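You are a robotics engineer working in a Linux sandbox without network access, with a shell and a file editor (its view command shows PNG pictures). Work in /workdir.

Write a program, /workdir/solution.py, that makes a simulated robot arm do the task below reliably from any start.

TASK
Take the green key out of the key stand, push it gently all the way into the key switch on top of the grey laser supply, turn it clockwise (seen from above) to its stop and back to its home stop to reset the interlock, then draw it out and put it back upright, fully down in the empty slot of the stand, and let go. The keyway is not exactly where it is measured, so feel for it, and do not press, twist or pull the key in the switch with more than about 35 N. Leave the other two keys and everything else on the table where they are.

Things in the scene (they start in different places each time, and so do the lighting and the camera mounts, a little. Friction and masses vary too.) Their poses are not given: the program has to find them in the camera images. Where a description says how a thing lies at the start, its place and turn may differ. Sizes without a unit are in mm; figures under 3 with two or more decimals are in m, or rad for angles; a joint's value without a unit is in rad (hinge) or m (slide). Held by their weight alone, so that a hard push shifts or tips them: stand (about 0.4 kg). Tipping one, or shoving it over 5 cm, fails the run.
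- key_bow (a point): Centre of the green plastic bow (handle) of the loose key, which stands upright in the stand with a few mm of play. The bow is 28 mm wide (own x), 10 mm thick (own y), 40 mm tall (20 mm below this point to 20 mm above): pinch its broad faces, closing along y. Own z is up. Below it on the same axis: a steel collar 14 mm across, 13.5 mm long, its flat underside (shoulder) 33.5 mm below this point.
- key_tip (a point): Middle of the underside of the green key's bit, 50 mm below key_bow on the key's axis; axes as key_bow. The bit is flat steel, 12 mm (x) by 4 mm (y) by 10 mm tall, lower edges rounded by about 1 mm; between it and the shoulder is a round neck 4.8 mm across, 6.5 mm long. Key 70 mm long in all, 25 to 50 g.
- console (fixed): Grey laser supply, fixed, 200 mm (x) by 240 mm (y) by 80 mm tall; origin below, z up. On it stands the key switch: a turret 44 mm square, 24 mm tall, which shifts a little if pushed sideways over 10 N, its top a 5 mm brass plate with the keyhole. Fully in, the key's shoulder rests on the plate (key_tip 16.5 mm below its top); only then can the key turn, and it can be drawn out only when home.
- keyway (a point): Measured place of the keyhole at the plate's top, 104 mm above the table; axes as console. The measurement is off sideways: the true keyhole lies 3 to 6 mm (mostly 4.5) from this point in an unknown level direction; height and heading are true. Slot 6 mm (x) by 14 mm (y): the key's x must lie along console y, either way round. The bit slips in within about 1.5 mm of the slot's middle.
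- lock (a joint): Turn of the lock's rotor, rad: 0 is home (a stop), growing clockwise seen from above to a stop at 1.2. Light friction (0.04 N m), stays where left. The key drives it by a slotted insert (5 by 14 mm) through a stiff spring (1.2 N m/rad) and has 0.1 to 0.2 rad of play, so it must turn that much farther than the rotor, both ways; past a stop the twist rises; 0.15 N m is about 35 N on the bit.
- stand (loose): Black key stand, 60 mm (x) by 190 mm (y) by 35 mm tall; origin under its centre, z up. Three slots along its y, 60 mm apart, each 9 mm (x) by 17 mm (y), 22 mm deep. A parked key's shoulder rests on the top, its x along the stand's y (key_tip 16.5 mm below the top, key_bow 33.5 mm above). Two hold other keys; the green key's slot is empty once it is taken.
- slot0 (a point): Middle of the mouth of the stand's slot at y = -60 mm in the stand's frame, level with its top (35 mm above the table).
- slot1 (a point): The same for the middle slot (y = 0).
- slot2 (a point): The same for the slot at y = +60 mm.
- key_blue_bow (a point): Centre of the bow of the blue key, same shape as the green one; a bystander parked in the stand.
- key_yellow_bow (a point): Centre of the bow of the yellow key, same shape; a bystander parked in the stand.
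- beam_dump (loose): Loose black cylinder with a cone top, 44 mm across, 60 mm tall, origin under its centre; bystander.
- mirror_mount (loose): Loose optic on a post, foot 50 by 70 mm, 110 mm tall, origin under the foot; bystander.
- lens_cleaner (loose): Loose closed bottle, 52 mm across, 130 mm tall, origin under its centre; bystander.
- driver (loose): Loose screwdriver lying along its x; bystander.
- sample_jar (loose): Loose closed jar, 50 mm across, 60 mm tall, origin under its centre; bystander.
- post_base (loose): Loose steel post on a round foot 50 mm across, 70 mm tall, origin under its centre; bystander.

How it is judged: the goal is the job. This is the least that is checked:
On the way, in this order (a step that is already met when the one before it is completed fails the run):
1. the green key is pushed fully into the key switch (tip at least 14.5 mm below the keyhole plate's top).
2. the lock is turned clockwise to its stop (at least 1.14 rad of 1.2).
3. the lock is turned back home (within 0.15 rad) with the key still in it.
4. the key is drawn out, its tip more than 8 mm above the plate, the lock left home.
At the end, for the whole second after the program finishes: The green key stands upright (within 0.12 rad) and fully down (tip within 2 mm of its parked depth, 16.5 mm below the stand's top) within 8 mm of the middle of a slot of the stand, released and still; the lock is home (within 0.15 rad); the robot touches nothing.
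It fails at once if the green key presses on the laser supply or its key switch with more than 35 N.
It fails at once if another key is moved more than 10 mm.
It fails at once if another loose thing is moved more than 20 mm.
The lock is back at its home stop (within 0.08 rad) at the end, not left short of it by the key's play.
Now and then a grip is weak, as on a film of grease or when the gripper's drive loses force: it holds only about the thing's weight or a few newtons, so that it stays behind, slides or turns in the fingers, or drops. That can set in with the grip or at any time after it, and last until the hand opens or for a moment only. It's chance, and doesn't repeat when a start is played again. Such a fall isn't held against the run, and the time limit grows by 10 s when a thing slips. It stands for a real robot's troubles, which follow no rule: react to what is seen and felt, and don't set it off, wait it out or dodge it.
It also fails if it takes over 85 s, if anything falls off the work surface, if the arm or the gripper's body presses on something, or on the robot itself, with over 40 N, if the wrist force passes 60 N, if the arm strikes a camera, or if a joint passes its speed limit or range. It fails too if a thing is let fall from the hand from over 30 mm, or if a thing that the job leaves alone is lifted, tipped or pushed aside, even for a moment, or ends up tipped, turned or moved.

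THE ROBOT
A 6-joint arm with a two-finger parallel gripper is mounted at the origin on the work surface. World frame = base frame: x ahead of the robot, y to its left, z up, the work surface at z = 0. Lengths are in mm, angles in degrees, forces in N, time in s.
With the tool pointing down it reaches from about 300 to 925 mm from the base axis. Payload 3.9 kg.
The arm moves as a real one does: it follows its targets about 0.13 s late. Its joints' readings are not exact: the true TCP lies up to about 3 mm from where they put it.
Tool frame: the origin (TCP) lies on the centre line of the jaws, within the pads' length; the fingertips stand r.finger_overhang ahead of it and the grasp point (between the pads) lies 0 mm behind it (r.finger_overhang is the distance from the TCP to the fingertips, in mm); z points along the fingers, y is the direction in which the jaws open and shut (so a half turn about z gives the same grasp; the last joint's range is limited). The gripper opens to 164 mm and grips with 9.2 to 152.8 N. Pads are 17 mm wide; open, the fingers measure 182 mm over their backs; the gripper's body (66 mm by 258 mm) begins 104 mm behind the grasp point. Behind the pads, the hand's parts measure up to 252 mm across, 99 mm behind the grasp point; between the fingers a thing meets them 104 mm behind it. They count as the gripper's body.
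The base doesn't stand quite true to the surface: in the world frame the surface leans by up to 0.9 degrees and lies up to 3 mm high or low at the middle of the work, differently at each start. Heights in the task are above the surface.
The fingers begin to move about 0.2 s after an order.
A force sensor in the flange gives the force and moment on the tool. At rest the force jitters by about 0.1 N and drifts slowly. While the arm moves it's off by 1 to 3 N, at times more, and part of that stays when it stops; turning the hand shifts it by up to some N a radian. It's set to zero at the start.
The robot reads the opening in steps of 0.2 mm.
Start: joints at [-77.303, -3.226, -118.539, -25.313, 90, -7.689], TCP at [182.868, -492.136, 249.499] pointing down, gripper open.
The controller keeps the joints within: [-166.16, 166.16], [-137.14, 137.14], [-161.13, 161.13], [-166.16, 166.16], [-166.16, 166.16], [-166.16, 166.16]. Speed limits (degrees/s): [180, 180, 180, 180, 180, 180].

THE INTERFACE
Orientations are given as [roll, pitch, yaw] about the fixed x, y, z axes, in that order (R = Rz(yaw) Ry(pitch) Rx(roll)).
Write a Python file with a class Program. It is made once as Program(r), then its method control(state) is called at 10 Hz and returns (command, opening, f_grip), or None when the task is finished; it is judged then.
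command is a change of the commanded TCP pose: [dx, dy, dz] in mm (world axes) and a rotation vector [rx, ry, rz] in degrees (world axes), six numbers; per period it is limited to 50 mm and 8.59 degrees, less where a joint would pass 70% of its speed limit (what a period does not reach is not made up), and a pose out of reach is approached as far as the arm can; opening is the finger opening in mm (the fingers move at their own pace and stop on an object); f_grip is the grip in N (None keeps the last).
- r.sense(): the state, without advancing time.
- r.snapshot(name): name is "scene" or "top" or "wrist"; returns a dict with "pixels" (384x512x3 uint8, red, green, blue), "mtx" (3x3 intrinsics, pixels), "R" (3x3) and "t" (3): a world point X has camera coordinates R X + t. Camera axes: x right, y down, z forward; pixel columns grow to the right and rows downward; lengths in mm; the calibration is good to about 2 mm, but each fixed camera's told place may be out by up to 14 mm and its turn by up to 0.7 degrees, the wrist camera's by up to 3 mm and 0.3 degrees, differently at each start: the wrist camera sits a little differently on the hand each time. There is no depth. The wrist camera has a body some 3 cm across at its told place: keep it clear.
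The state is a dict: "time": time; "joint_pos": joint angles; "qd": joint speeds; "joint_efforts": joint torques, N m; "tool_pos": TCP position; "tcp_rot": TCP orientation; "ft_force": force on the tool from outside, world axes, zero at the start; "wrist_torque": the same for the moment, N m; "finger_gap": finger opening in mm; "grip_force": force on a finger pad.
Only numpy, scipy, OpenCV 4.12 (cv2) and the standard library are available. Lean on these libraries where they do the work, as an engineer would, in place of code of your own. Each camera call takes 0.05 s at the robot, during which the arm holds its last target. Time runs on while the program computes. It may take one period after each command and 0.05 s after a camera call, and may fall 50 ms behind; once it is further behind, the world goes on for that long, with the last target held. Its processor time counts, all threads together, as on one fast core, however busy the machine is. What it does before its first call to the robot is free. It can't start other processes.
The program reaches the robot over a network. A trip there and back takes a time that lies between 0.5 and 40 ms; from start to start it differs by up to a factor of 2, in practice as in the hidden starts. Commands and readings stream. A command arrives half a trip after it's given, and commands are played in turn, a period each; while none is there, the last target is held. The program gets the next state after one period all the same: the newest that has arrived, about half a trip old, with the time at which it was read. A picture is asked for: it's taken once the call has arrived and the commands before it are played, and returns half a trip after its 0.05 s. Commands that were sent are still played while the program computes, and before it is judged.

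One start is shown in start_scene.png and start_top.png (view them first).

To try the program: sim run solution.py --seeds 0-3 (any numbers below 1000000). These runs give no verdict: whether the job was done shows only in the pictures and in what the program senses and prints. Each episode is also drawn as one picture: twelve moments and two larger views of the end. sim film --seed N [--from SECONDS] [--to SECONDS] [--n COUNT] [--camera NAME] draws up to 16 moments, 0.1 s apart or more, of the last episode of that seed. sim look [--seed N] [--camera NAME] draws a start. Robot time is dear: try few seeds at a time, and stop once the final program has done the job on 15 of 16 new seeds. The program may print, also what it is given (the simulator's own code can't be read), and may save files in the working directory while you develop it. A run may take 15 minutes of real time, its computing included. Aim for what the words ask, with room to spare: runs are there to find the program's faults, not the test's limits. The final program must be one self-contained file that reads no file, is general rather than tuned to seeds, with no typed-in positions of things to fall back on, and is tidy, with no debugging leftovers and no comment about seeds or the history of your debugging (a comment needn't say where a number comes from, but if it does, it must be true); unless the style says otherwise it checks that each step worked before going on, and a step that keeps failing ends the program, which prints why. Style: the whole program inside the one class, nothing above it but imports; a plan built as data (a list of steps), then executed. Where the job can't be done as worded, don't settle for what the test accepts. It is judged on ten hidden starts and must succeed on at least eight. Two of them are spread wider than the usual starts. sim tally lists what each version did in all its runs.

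View /workdir/start_scene.png

View /workdir/start_top.png

```bash
cd /workdir; ls -la; sim --help; sim run --help; sim look --help; sim film --help; nproc; python3 -V
```

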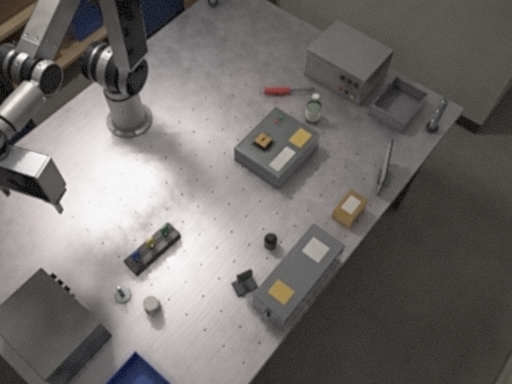

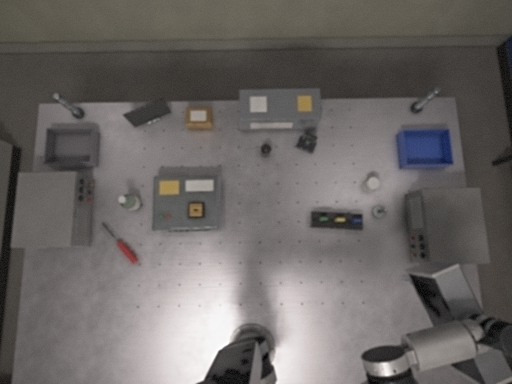

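```text
total 528
drwxr-xr-x  3 agent agent   4096 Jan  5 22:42 .
drwxr-xr-x 23 root  root    4096 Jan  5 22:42 ..
drwxr-xr-x  2 agent agent   4096 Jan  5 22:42 pics
-rw-r--r--  1 agent agent 280150 Jan  1  1970 start_scene.png
-rw-r--r--  1 agent agent 243343 Jan  1  1970 start_top.png
usage: sim [-h] {run,look,film,tally} ...

positional arguments:
  {run,look,film,tally}

options:
  -h, --help            show this help message and exit
usage: sim run [-h] [--seeds SEEDS] [--film] program

positional arguments:
  program

options:
  -h, --help     show this help message and exit
  --seeds SEEDS
  --film
usage: sim look [-h] [--seed SEED] [--camera CAMERA]

options:
  -h, --help       show this help message and exit
  --seed SEED
  --camera CAMERA
usage: sim film [-h] [--seed SEED] [--from START] [--to STOP] [--n N]
                [--camera CAMERA]

options:
  -h, --help       show this help message and exit
  --seed SEED
  --from START
  --to STOP
  --n N
  --camera CAMERA
4
Python 3.13.15
```

```bash
cd /workdir; for s in 1 2 3 4 5 6; do sim look --seed $s --camera top; done; sim look --seed 1 --camera wrist; sim look --seed 1; ls pics; sim tally; python3 -c "import cv2,scipy,matplotlib;print(1)"
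```

```text
picture: /workdir/pics/look_1.png
picture: /workdir/pics/look_2.png
picture: /workdir/pics/look_3.png
picture: /workdir/pics/look_4.png
picture: /workdir/pics/look_5.png
picture: /workdir/pics/look_6.png
picture: /workdir/pics/look_7.png
picture: /workdir/pics/look_8.png
look_1.png
look_2.png
look_3.png
look_4.png
look_5.png
look_6.png
look_7.png
look_8.png
no runs yet
Traceback (most recent call last):
  File "<string>", line 1, in <module>
    import cv2,scipy,matplotlib;print(1)
    ^^^^^^^^^^^^^^^^^^^^^^^^^^^
ModuleNotFoundError: No module named 'matplotlib'
```

```bash
cd /workdir; python3 -c "
import cv2,numpy as np
im=[cv2.imread(f'pics/look_{i}.png') for i in range(1,9)]
print([i.shape for i in im])
im.append(im[0]*0)
cv2.imwrite('m.png',np.vstack([np.hstack(im[i:i+3]) for i in (0,3,6)]))"
```

View /workdir/m.png

```text
[(384, 512, 3), (384, 512, 3), (384, 512, 3), (384, 512, 3), (384, 512, 3), (384, 512, 3), (384, 512, 3), (384, 512, 3)]
```

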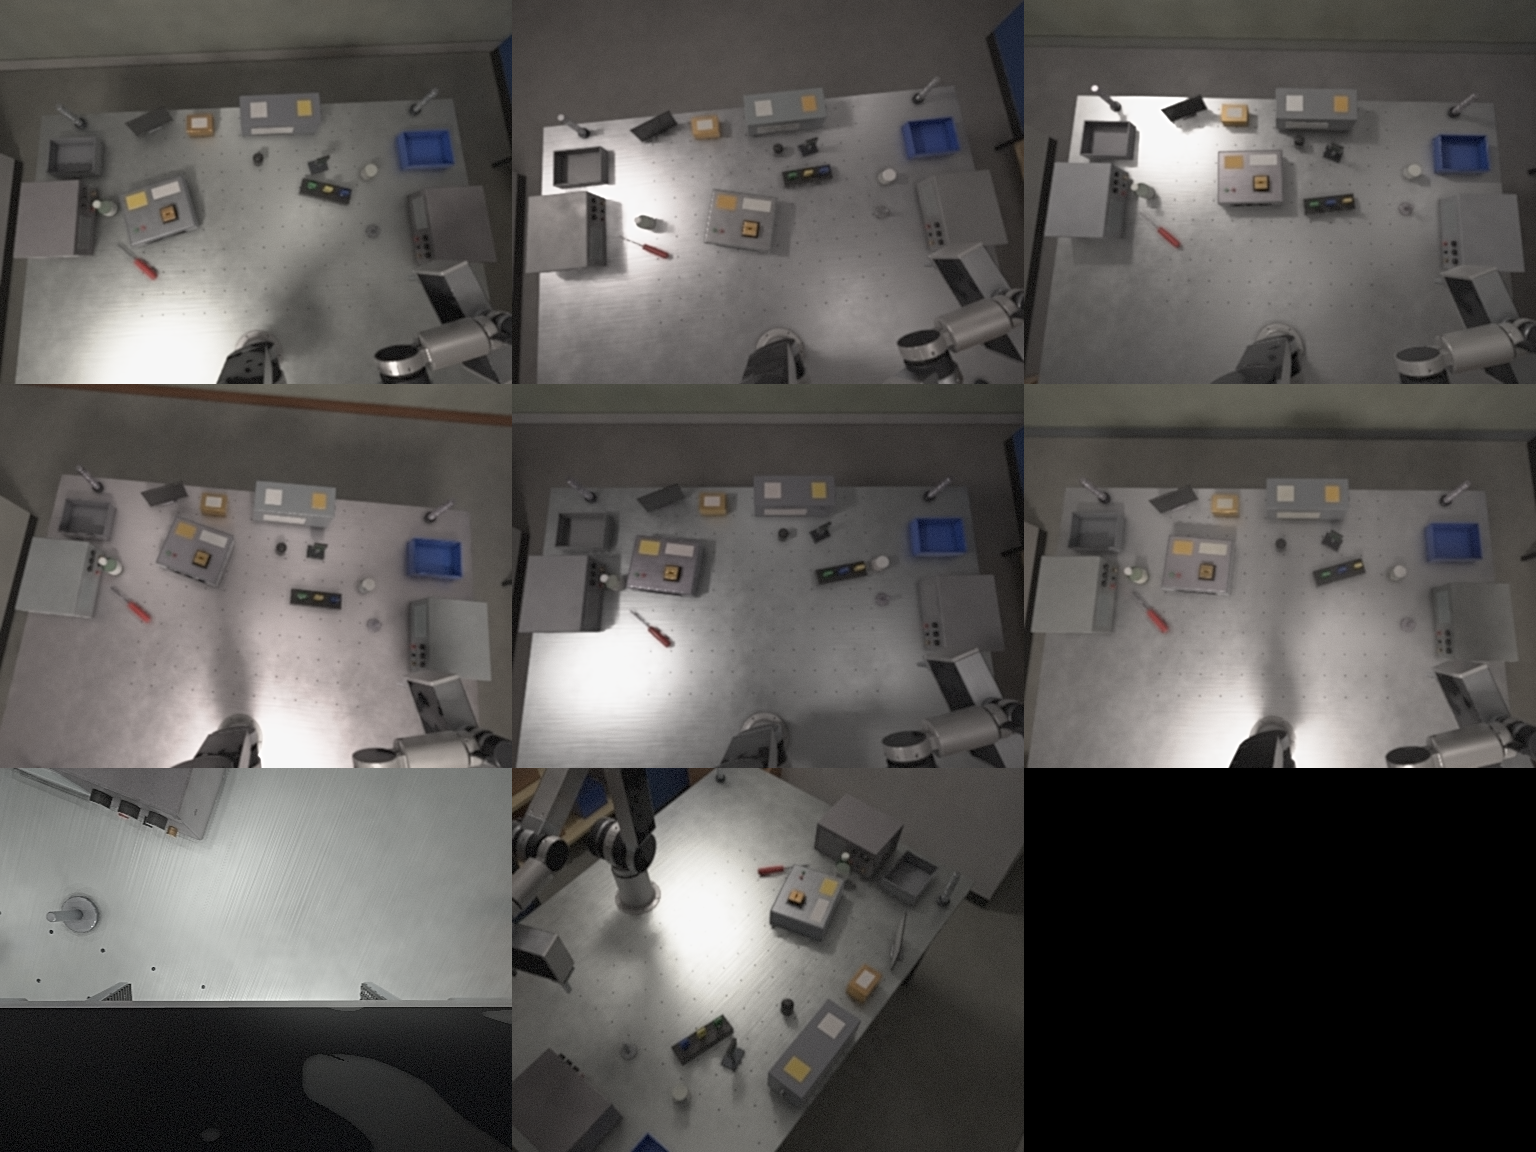

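```bash
cd /workdir; mkdir -p d; cat > p0.py <<'E'
import numpy as np, pickle, time
class Program:
    def __init__(s,r):
        s.r=r
        np.set_printoptions(precision=3,suppress=True)
        st=r.sense(); print(st, r.finger_overhang)
        d={n:r.snapshot(n) for n in ('scene','top','wrist')}
        for n,v in d.items():
            R=np.array(v['R']);print(n,v['mtx'],R,-R.T@v['t'],v.keys())
        d['st']=st
        pickle.dump(d,open(f'd/p0_{time.time_ns()}.pkl','wb'))
    def control(s,st): return None
E
sim run p0.py --seeds 1-2; ls d
```

```text
seed 1: ran (1.47 s)
  peaks (forces smoothed over 0.04 s; joint_speed as a share of its limit): {'wrist_N': 0.06, 'joint_speed': 0.0}
  printed:
    {'time': 0.0, 'joint_pos': array([ -77.303,   -3.221, -118.576,  -25.29 ,   90.001,   -7.688]), 'qd': array([-0.023, -0.008, -0.076, -0.022,  0.08 ,  0.054]), 'joint_efforts': array([  0.375, -31.3  ,  29.562,  -7.838,   0.075,   0.049]), 'tool_pos': array([ 182.782, -491.742,  249.021]), 'tcp_rot': array([-179.991,    0.064,  -69.615]), 'ft_force': array([0., 0., 0.]), 'wrist_torque': array([0.009, 0.006, 0.003]), 'grip_force': 0.0, 'finger_gap': 164.052} 11.0
    scene [[512.817   0.    245.502]
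     [  0.    512.817 194.311]
     [  0.      0.      1.   ]] [[ 0.782  0.623 -0.003]
     [ 0.529 -0.666 -0.526]
     [-0.33   0.41  -0.85 ]] [1111.229 -668.27  1490.958] dict_keys(['pixels', 'mtx', 'R', 't'])
    top [[323.088   0.    252.176]
     [  0.    323.088 191.307]
     [  0.      0.      1.   ]] [[-0.041 -0.999 -0.012]
     [-0.981  0.043 -0.189]
     [ 0.19   0.004 -0.982]] [ 339.661    7.459 1228.71 ] dict_keys(['pixels', 'mtx', 'R', 't'])
    wrist [[333.492   0.    255.95 ]
     [  0.    333.492 194.406]
     [  0.      0.      1.   ]] [[-0.937 -0.349  0.   ]
     [-0.343  0.92   0.189]
     [-0.066  0.177 -0.982]] [ 200.568 -555.049  470.071] dict_keys(['pixels', 'mtx', 'R', 't'])
seed 2: ran (1.46 s)
  peaks (forces smoothed over 0.04 s; joint_speed as a share of its limit): {'wrist_N': 0.08, 'joint_speed': 0.0}
  printed:
    {'time': 0.0, 'joint_pos': array([ -77.3  ,   -3.221, -118.541,  -25.288,   89.999,   -7.687]), 'qd': array([-0.039, -0.082,  0.087,  0.023,  0.049, -0.071]), 'joint_efforts': array([ -0.165, -31.04 ,  33.338,  -7.876,  -0.03 ,  -0.038]), 'tool_pos': array([ 182.856, -491.987,  249.339]), 'tcp_rot': array([-179.997,    0.032,  -69.614]), 'ft_force': array([0., 0., 0.]), 'wrist_torque': array([-0.   ,  0.001,  0.001]), 'grip_force': 0.0, 'finger_gap': 164.052} 11.0
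    scene [[512.817   0.    245.502]
     [  0.    512.817 194.311]
     [  0.      0.      1.   ]] [[ 0.776  0.63  -0.001]
     [ 0.543 -0.67  -0.506]
     [-0.32   0.393 -0.862]] [1098.151 -649.95  1512.748] dict_keys(['pixels', 'mtx', 'R', 't'])
    top [[323.088   0.    252.176]
     [  0.    323.088 191.307]
     [  0.      0.      1.   ]] [[-0.115 -0.993 -0.01 ]
     [-0.972  0.115 -0.203]
     [ 0.203 -0.013 -0.979]] [ 339.419    6.182 1240.721] dict_keys(['pixels', 'mtx', 'R', 't'])
    wrist [[333.492   0.    255.95 ]
     [  0.    333.492 194.406]
     [  0.      0.      1.   ]] [[-0.937 -0.349  0.   ]
     [-0.343  0.92   0.189]
     [-0.066  0.177 -0.982]] [ 200.606 -555.178  470.439] dict_keys(['pixels', 'mtx', 'R', 't'])
2 run
p0_1799214301432972628.pkl
p0_1799214301518172801.pkl
```

```bash
cd /workdir; mkdir -p tops; for s in $(seq 10 45); do f=$(sim look --seed $s --camera top | cut -d' ' -f2); cp $f tops/$s.png; done; python3 -c "
import cv2,numpy as np
im=[cv2.imread(f'tops/{i}.png')[80:280,90:410] for i in range(10,46)]
cv2.imwrite('m.png',np.vstack([np.hstack(im[i:i+6]) for i in range(0,36,6)]))
im=[cv2.resize(i,None,fx=3,fy=3,interpolation=cv2.INTER_CUBIC) for i in im[:4]]
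cv2.imwrite('m2.png',np.vstack([np.hstack(im[i:i+2]) for i in (0,2)]))"; sim tally
```

View /workdir/m.png

View /workdir/m2.png

```text
version 1, p0.py: 2 runs, on seeds 1-2; peak wrist force 0 N, highest fall 0 mm, largest shift of a thing to be left alone 0 mm
The program as it stands hasn't run.
```

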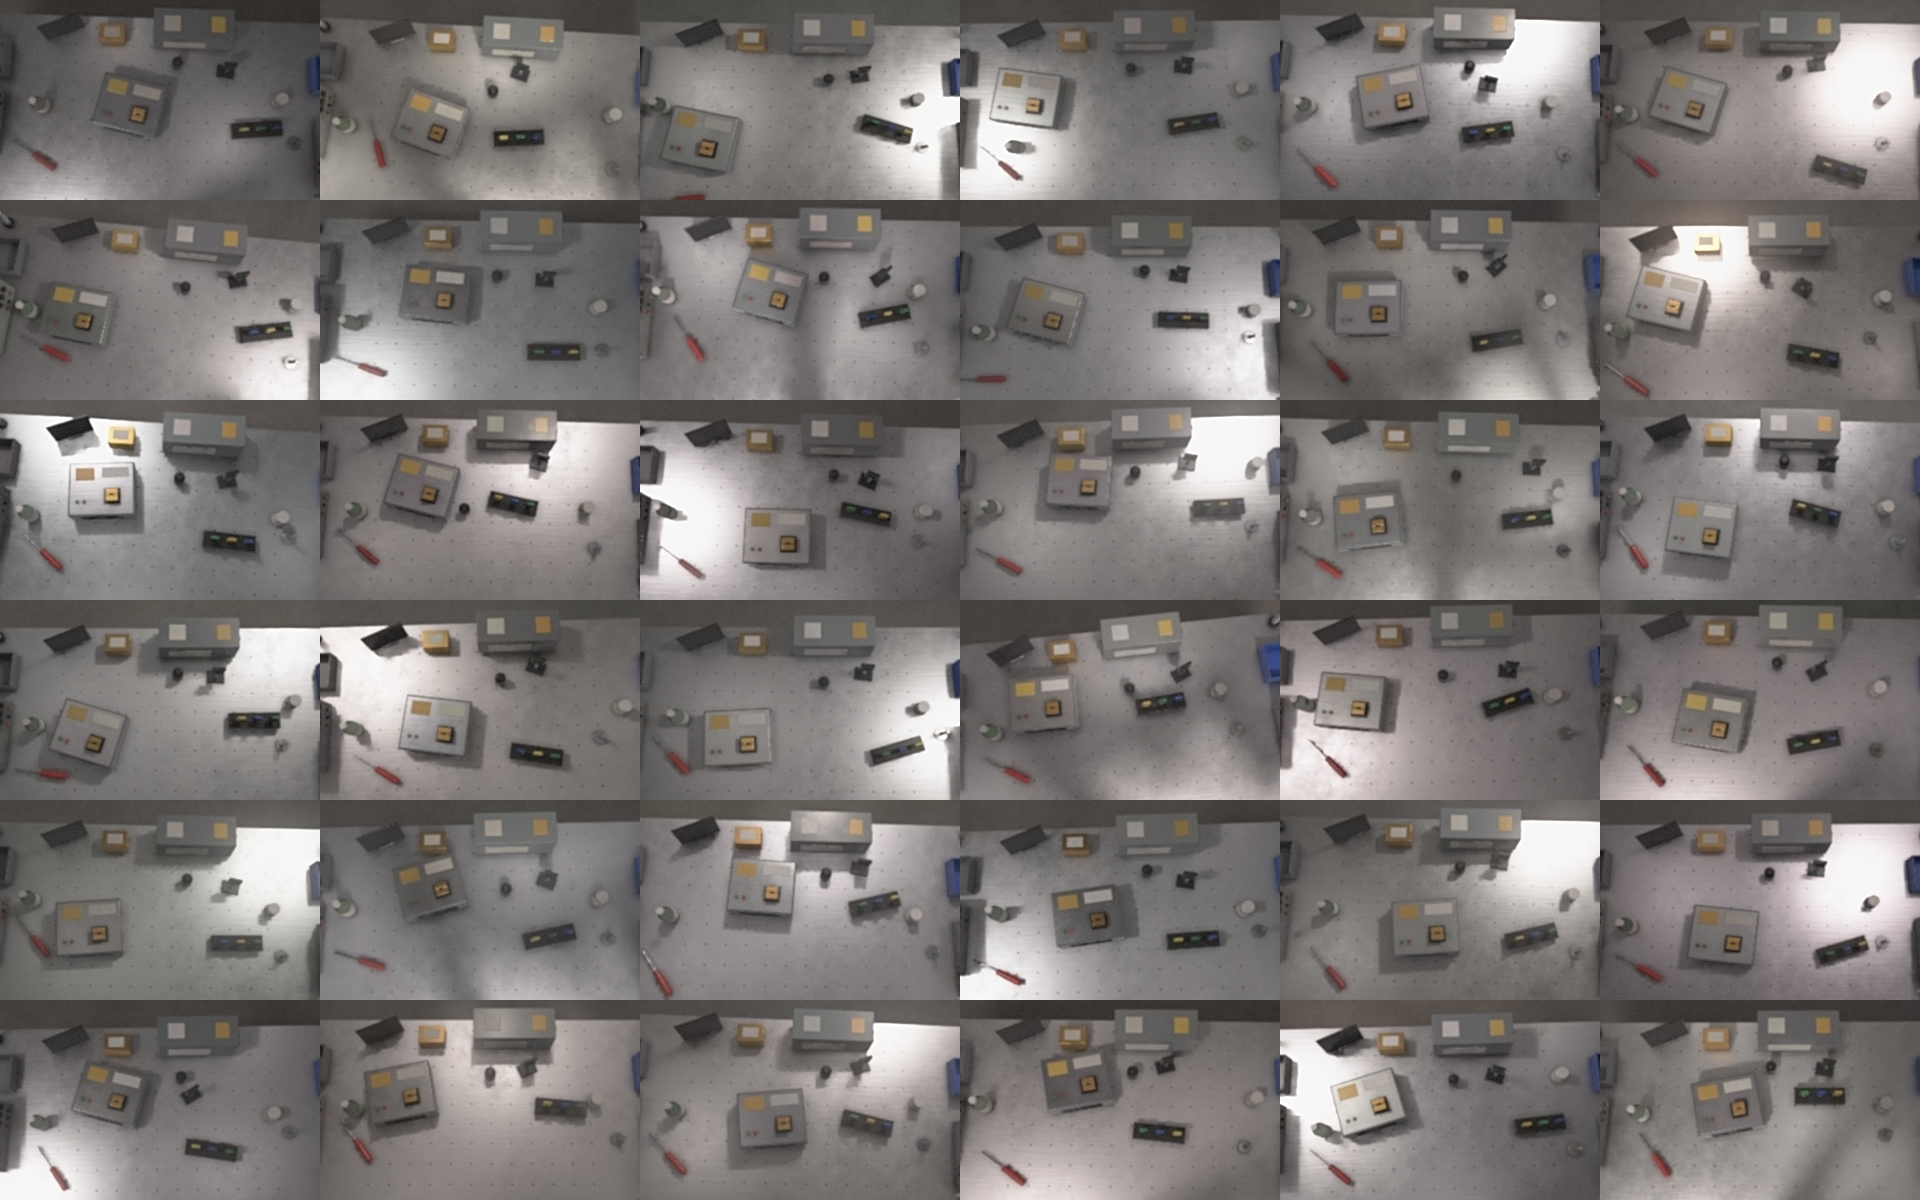

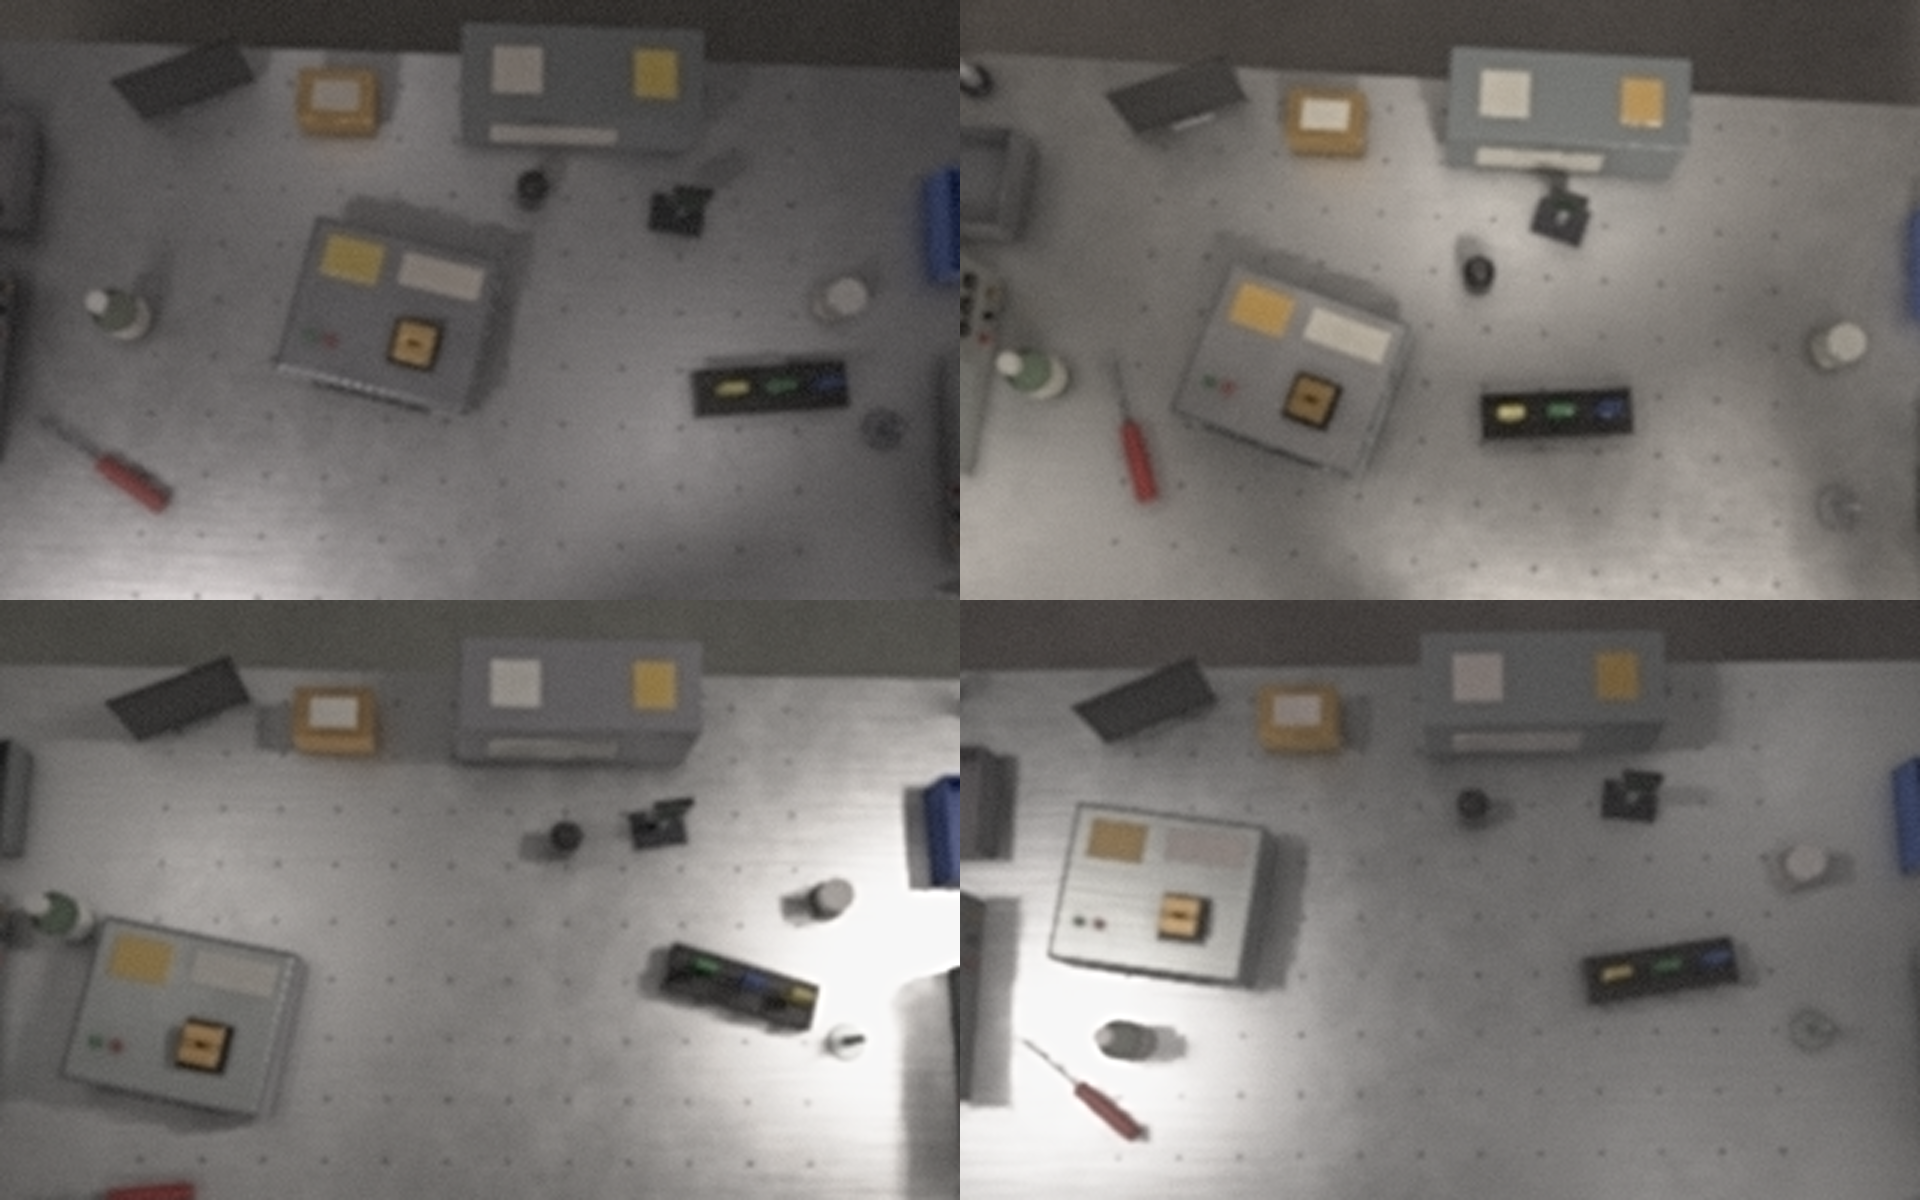

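```bash
cd /workdir; cat > coarse.py <<'E'
import cv2, numpy as np
class C:
    @staticmethod
    def rectify(shot, centre, heading, size, res):
        c,s=np.cos(np.radians(heading)),np.sin(np.radians(heading))
        n=np.round(np.array(size)/res).astype(int)|1
        u,v=res*np.array([c,s,0]),res*np.array([-s,c,0])
        o=np.asarray(centre,float)-u*(n[0]//2)-v*(n[1]//2)
        R=shot['R']
        H=shot['mtx']@np.column_stack([R@u,R@v,R@o+shot['t']])
        im=cv2.warpPerspective(shot['pixels'].astype(np.float32),H,tuple(int(k) for k in n),flags=cv2.INTER_LINEAR|cv2.WARP_INVERSE_MAP,borderMode=cv2.BORDER_REPLICATE)
        return im,np.column_stack([u,v,o])
    @staticmethod
    def patch_mean(im,res,heading,boxes,half):
        k=int(half/res); y,x=np.mgrid[-k:k+1,-k:k+1]*res
        c,s=np.cos(np.radians(heading)),np.sin(np.radians(heading))
        a,b=c*x+s*y,c*y-s*x
        K=sum(np.clip((w/2-abs(a-p))/res+.5,0,1)*np.clip((h/2-abs(b-q))/res+.5,0,1) for p,q,w,h in boxes)
        return cv2.filter2D(im,-1,(K/K.sum()).astype(np.float32))
    def switch(s,shot):
        res=4.
        im,A=s.rectify(shot,(570,0,104),0,(700,1300),res)
        g=np.log(im.mean(2)+5); warm=(im[...,0]-im[...,2])/(im[...,0]+im[...,2]+20)
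        best=np.zeros_like(g)
        for h in range(0,90,15):
            m=lambda i,*b:s.patch_mean(i,res,h,b,60)
            ring=lambda r,w:[(r,0,w,2*r),(-r,0,w,2*r),(0,r,2*r,w),(0,-r,2*r,w)]
            rim=m(g,*ring(23,5))
            sc=np.clip(np.minimum(m(g,*ring(12,6)),m(g,*ring(35,6)))-rim,0,None)*np.clip(m(warm,*ring(12,6))-m(warm,*ring(35,6)),0,None)
            best=np.maximum(best,sc)
        return s.peaks(best,A)
    def stand(s,shot):
        res=4.
        im,A=s.rectify(shot,(570,0,35),0,(700,1300),res)
        g=np.log(im.min(2)+5)
        im2,_=s.rectify(shot,(570,0,78),0,(700,1300),res)
        L=np.log(cv2.GaussianBlur(im2,(0,0),1)+15); L-=L.mean(2,keepdims=True); L-=np.median(L,(0,1))
        col=cv2.dilate(np.linalg.norm(L,axis=2),np.ones((3,3)))
        best=np.zeros_like(g); H=best.copy()
        for h in range(0,180,10):
            m=lambda i,*b:s.patch_mean(i,res,h,b,130)
            sur=np.minimum.reduce([m(g,(0,45,180,12)),m(g,(0,-45,180,12)),m(g,(110,0,12,50),(-110,0,12,50))])
            keys=np.minimum.reduce([m(col,(p,0,20,8)) for p in (-60,0,60)])-m(col,(0,25,170,6),(0,-25,170,6))
            sc=np.clip(sur-m(g,(0,0,180,50)),0,None)*np.clip(keys,0,None)
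            H[sc>best]=h
            best=np.maximum(best,sc)
        return s.peaks(best,A,H)
    def peaks(s,b,A,H=None):
        out=[]
        for i in range(2):
            _,v,_,p=cv2.minMaxLoc(b); out.append((A@[*p,1],v,None if H is None else H[p[1],p[0]])); cv2.circle(b,p,25,0,-1)
        return out
if __name__=='__main__':
    import pickle,glob,time
    d=pickle.load(open(sorted(glob.glob('d/p0*'))[0],'rb'))['top']; ims=[]
    for i in range(10,46):
        im=cv2.imread(f'tops/{i}.png'); d['pixels']=im[...,::-1].copy()
        t=time.process_time();a=C().switch(d);b=C().stand(d)
        print(i,a[0][0],'%.3f %.3f'%(a[0][1],a[1][1]),b[0][0],b[0][2],'%.3f %.3f'%(b[0][1],b[1][1]),round(time.process_time()-t,2))
        for p in (a[0][0],b[0][0]):
            q=d['mtx']@(d['R']@p+d['t']);cv2.circle(im,(int(q[0]/q[2]),int(q[1]/q[2])),12,(0,0,255),1)
        ims.append(im[80:280,90:410])
    cv2.imwrite('m.png',np.vstack([np.hstack(ims[i:i+6]) for i in range(0,36,6)]))
E
python3 coarse.py
```

View /workdir/m.png

```text
10 [550.  96. 104.] 0.030 0.024 [ 490. -336.   35.] 90.0 0.084 0.021 0.55
11 [486. 172. 104.] 0.075 0.049 [ 466. -116.   35.] 90.0 0.098 0.011 0.52
12 [438. 344. 104.] 0.089 0.009 [ 490. -296.   35.] 70.0 0.157 0.094 0.53
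13 [594. 328. 104.] 0.057 0.019 [ 514. -248.   35.] 100.0 0.058 0.011 0.52
14 [598. 148. 104.] 0.087 0.025 [ 738. -648.   35.] 90.0 0.109 0.073 0.52
15 [574. 252. 104.] 0.058 0.005 [ 338. -260.   35.] 70.0 0.019 0.011 0.54
16 [530. 288. 104.] 0.060 0.023 [ 478. -360.   35.] 90.0 0.071 0.010 0.53
17 [602. 144. 104.] 0.024 0.014 [ 410. -240.   35.] 90.0 0.059 0.022 0.53
18 [602.  96. 104.] 0.070 0.030 [ 542. -292.   35.] 100.0 0.107 0.016 0.53
19 [534. 260. 104.] 0.050 0.018 [ 530. -212.   35.] 90.0 0.080 0.054 0.53
20 [558. 240. 104.] 0.078 0.015 [ 454. -180.   35.] 100.0 0.024 0.021 0.53
21 [586. 328. 104.] 0.050 0.027 [ 730. -648.   35.] 90.0 0.094 0.046 0.54
22 [622. 188. 104.] 0.126 0.038 [ 446. -228.   35.] 80.0 0.089 0.013 0.54
23 [626. 200. 104.] 0.095 0.013 [ 586. -100.   35.] 80.0 0.116 0.079 0.54
24 [446.  64. 104.] 0.075 0.035 [ 550. -224.   35.] 80.0 0.114 0.015 0.53
25 [650. 132. 104.] 0.058 0.005 [818. 200.  35.] 140.0 0.014 0.012 0.53
26 [514. 240. 104.] 0.050 0.024 [ 530. -304.   35.] 90.0 0.075 0.016 0.52
27 [474. 196. 104.] 0.092 0.018 [ 734. -648.   35.] 90.0 0.045 0.043 0.53
28 [454. 252. 104.] 0.086 0.021 [ 518. -328.   35.] 90.0 0.057 0.019 0.53
29 [482. 148. 104.] 0.096 0.043 [ 402. -176.   35.] 80.0 0.090 0.018 0.53
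30 [450. 204. 104.] 0.062 0.007 [ 410. -328.   35.] 100.0 0.064 0.034 0.53
31 [578. 260. 104.] 0.074 0.040 [ 594. -132.   35.] 100.0 0.040 0.037 0.55
32 [582. 308. 104.] 0.082 0.048 [ 594. -236.   35.] 110.0 0.102 0.047 0.53
33 [502. 164. 104.] 0.061 0.034 [ 450. -172.   35.] 100.0 0.119 0.029 0.54
34 [486. 236. 104.] 0.053 0.006 [ 438. -256.   35.] 90.0 0.019 0.008 0.53
35 [642. 152. 104.] 0.030 0.016 [ 466. -232.   35.] 100.0 0.038 0.011 0.53
36 [626. 120. 104.] 0.066 0.021 [ 726. -648.   35.] 90.0 0.040 0.030 0.53
37 [530.  96. 104.] 0.063 0.038 [ 454. -244.   35.] 90.0 0.093 0.017 0.52
38 [478.  36. 104.] 0.064 0.016 [ 462. -316.   35.] 100.0 0.024 0.011 0.53
39 [446. 120. 104.] 0.101 0.010 [ 734. -648.   35.] 90.0 0.126 0.091 0.52
40 [598. 172. 104.] 0.057 0.018 [ 418. -164.   35.] 80.0 0.060 0.008 0.52
41 [622. 264. 104.] 0.058 0.012 [ 750. -648.   35.] 90.0 0.014 0.013 0.52
42 [514.  80. 104.] 0.043 0.009 [ 510. -228.   35.] 70.0 0.021 0.016 0.53
43 [658. 128. 104.] 0.043 0.041 [ 486. -120.   35.] 80.0 0.114 0.029 0.52
44 [590. 232. 104.] 0.107 0.036 [ 502. -348.   35.] 90.0 0.075 0.050 0.51
45 [570.  92. 104.] 0.053 0.035 [ 626. -204.   35.] 90.0 0.085 0.021 0.52
```

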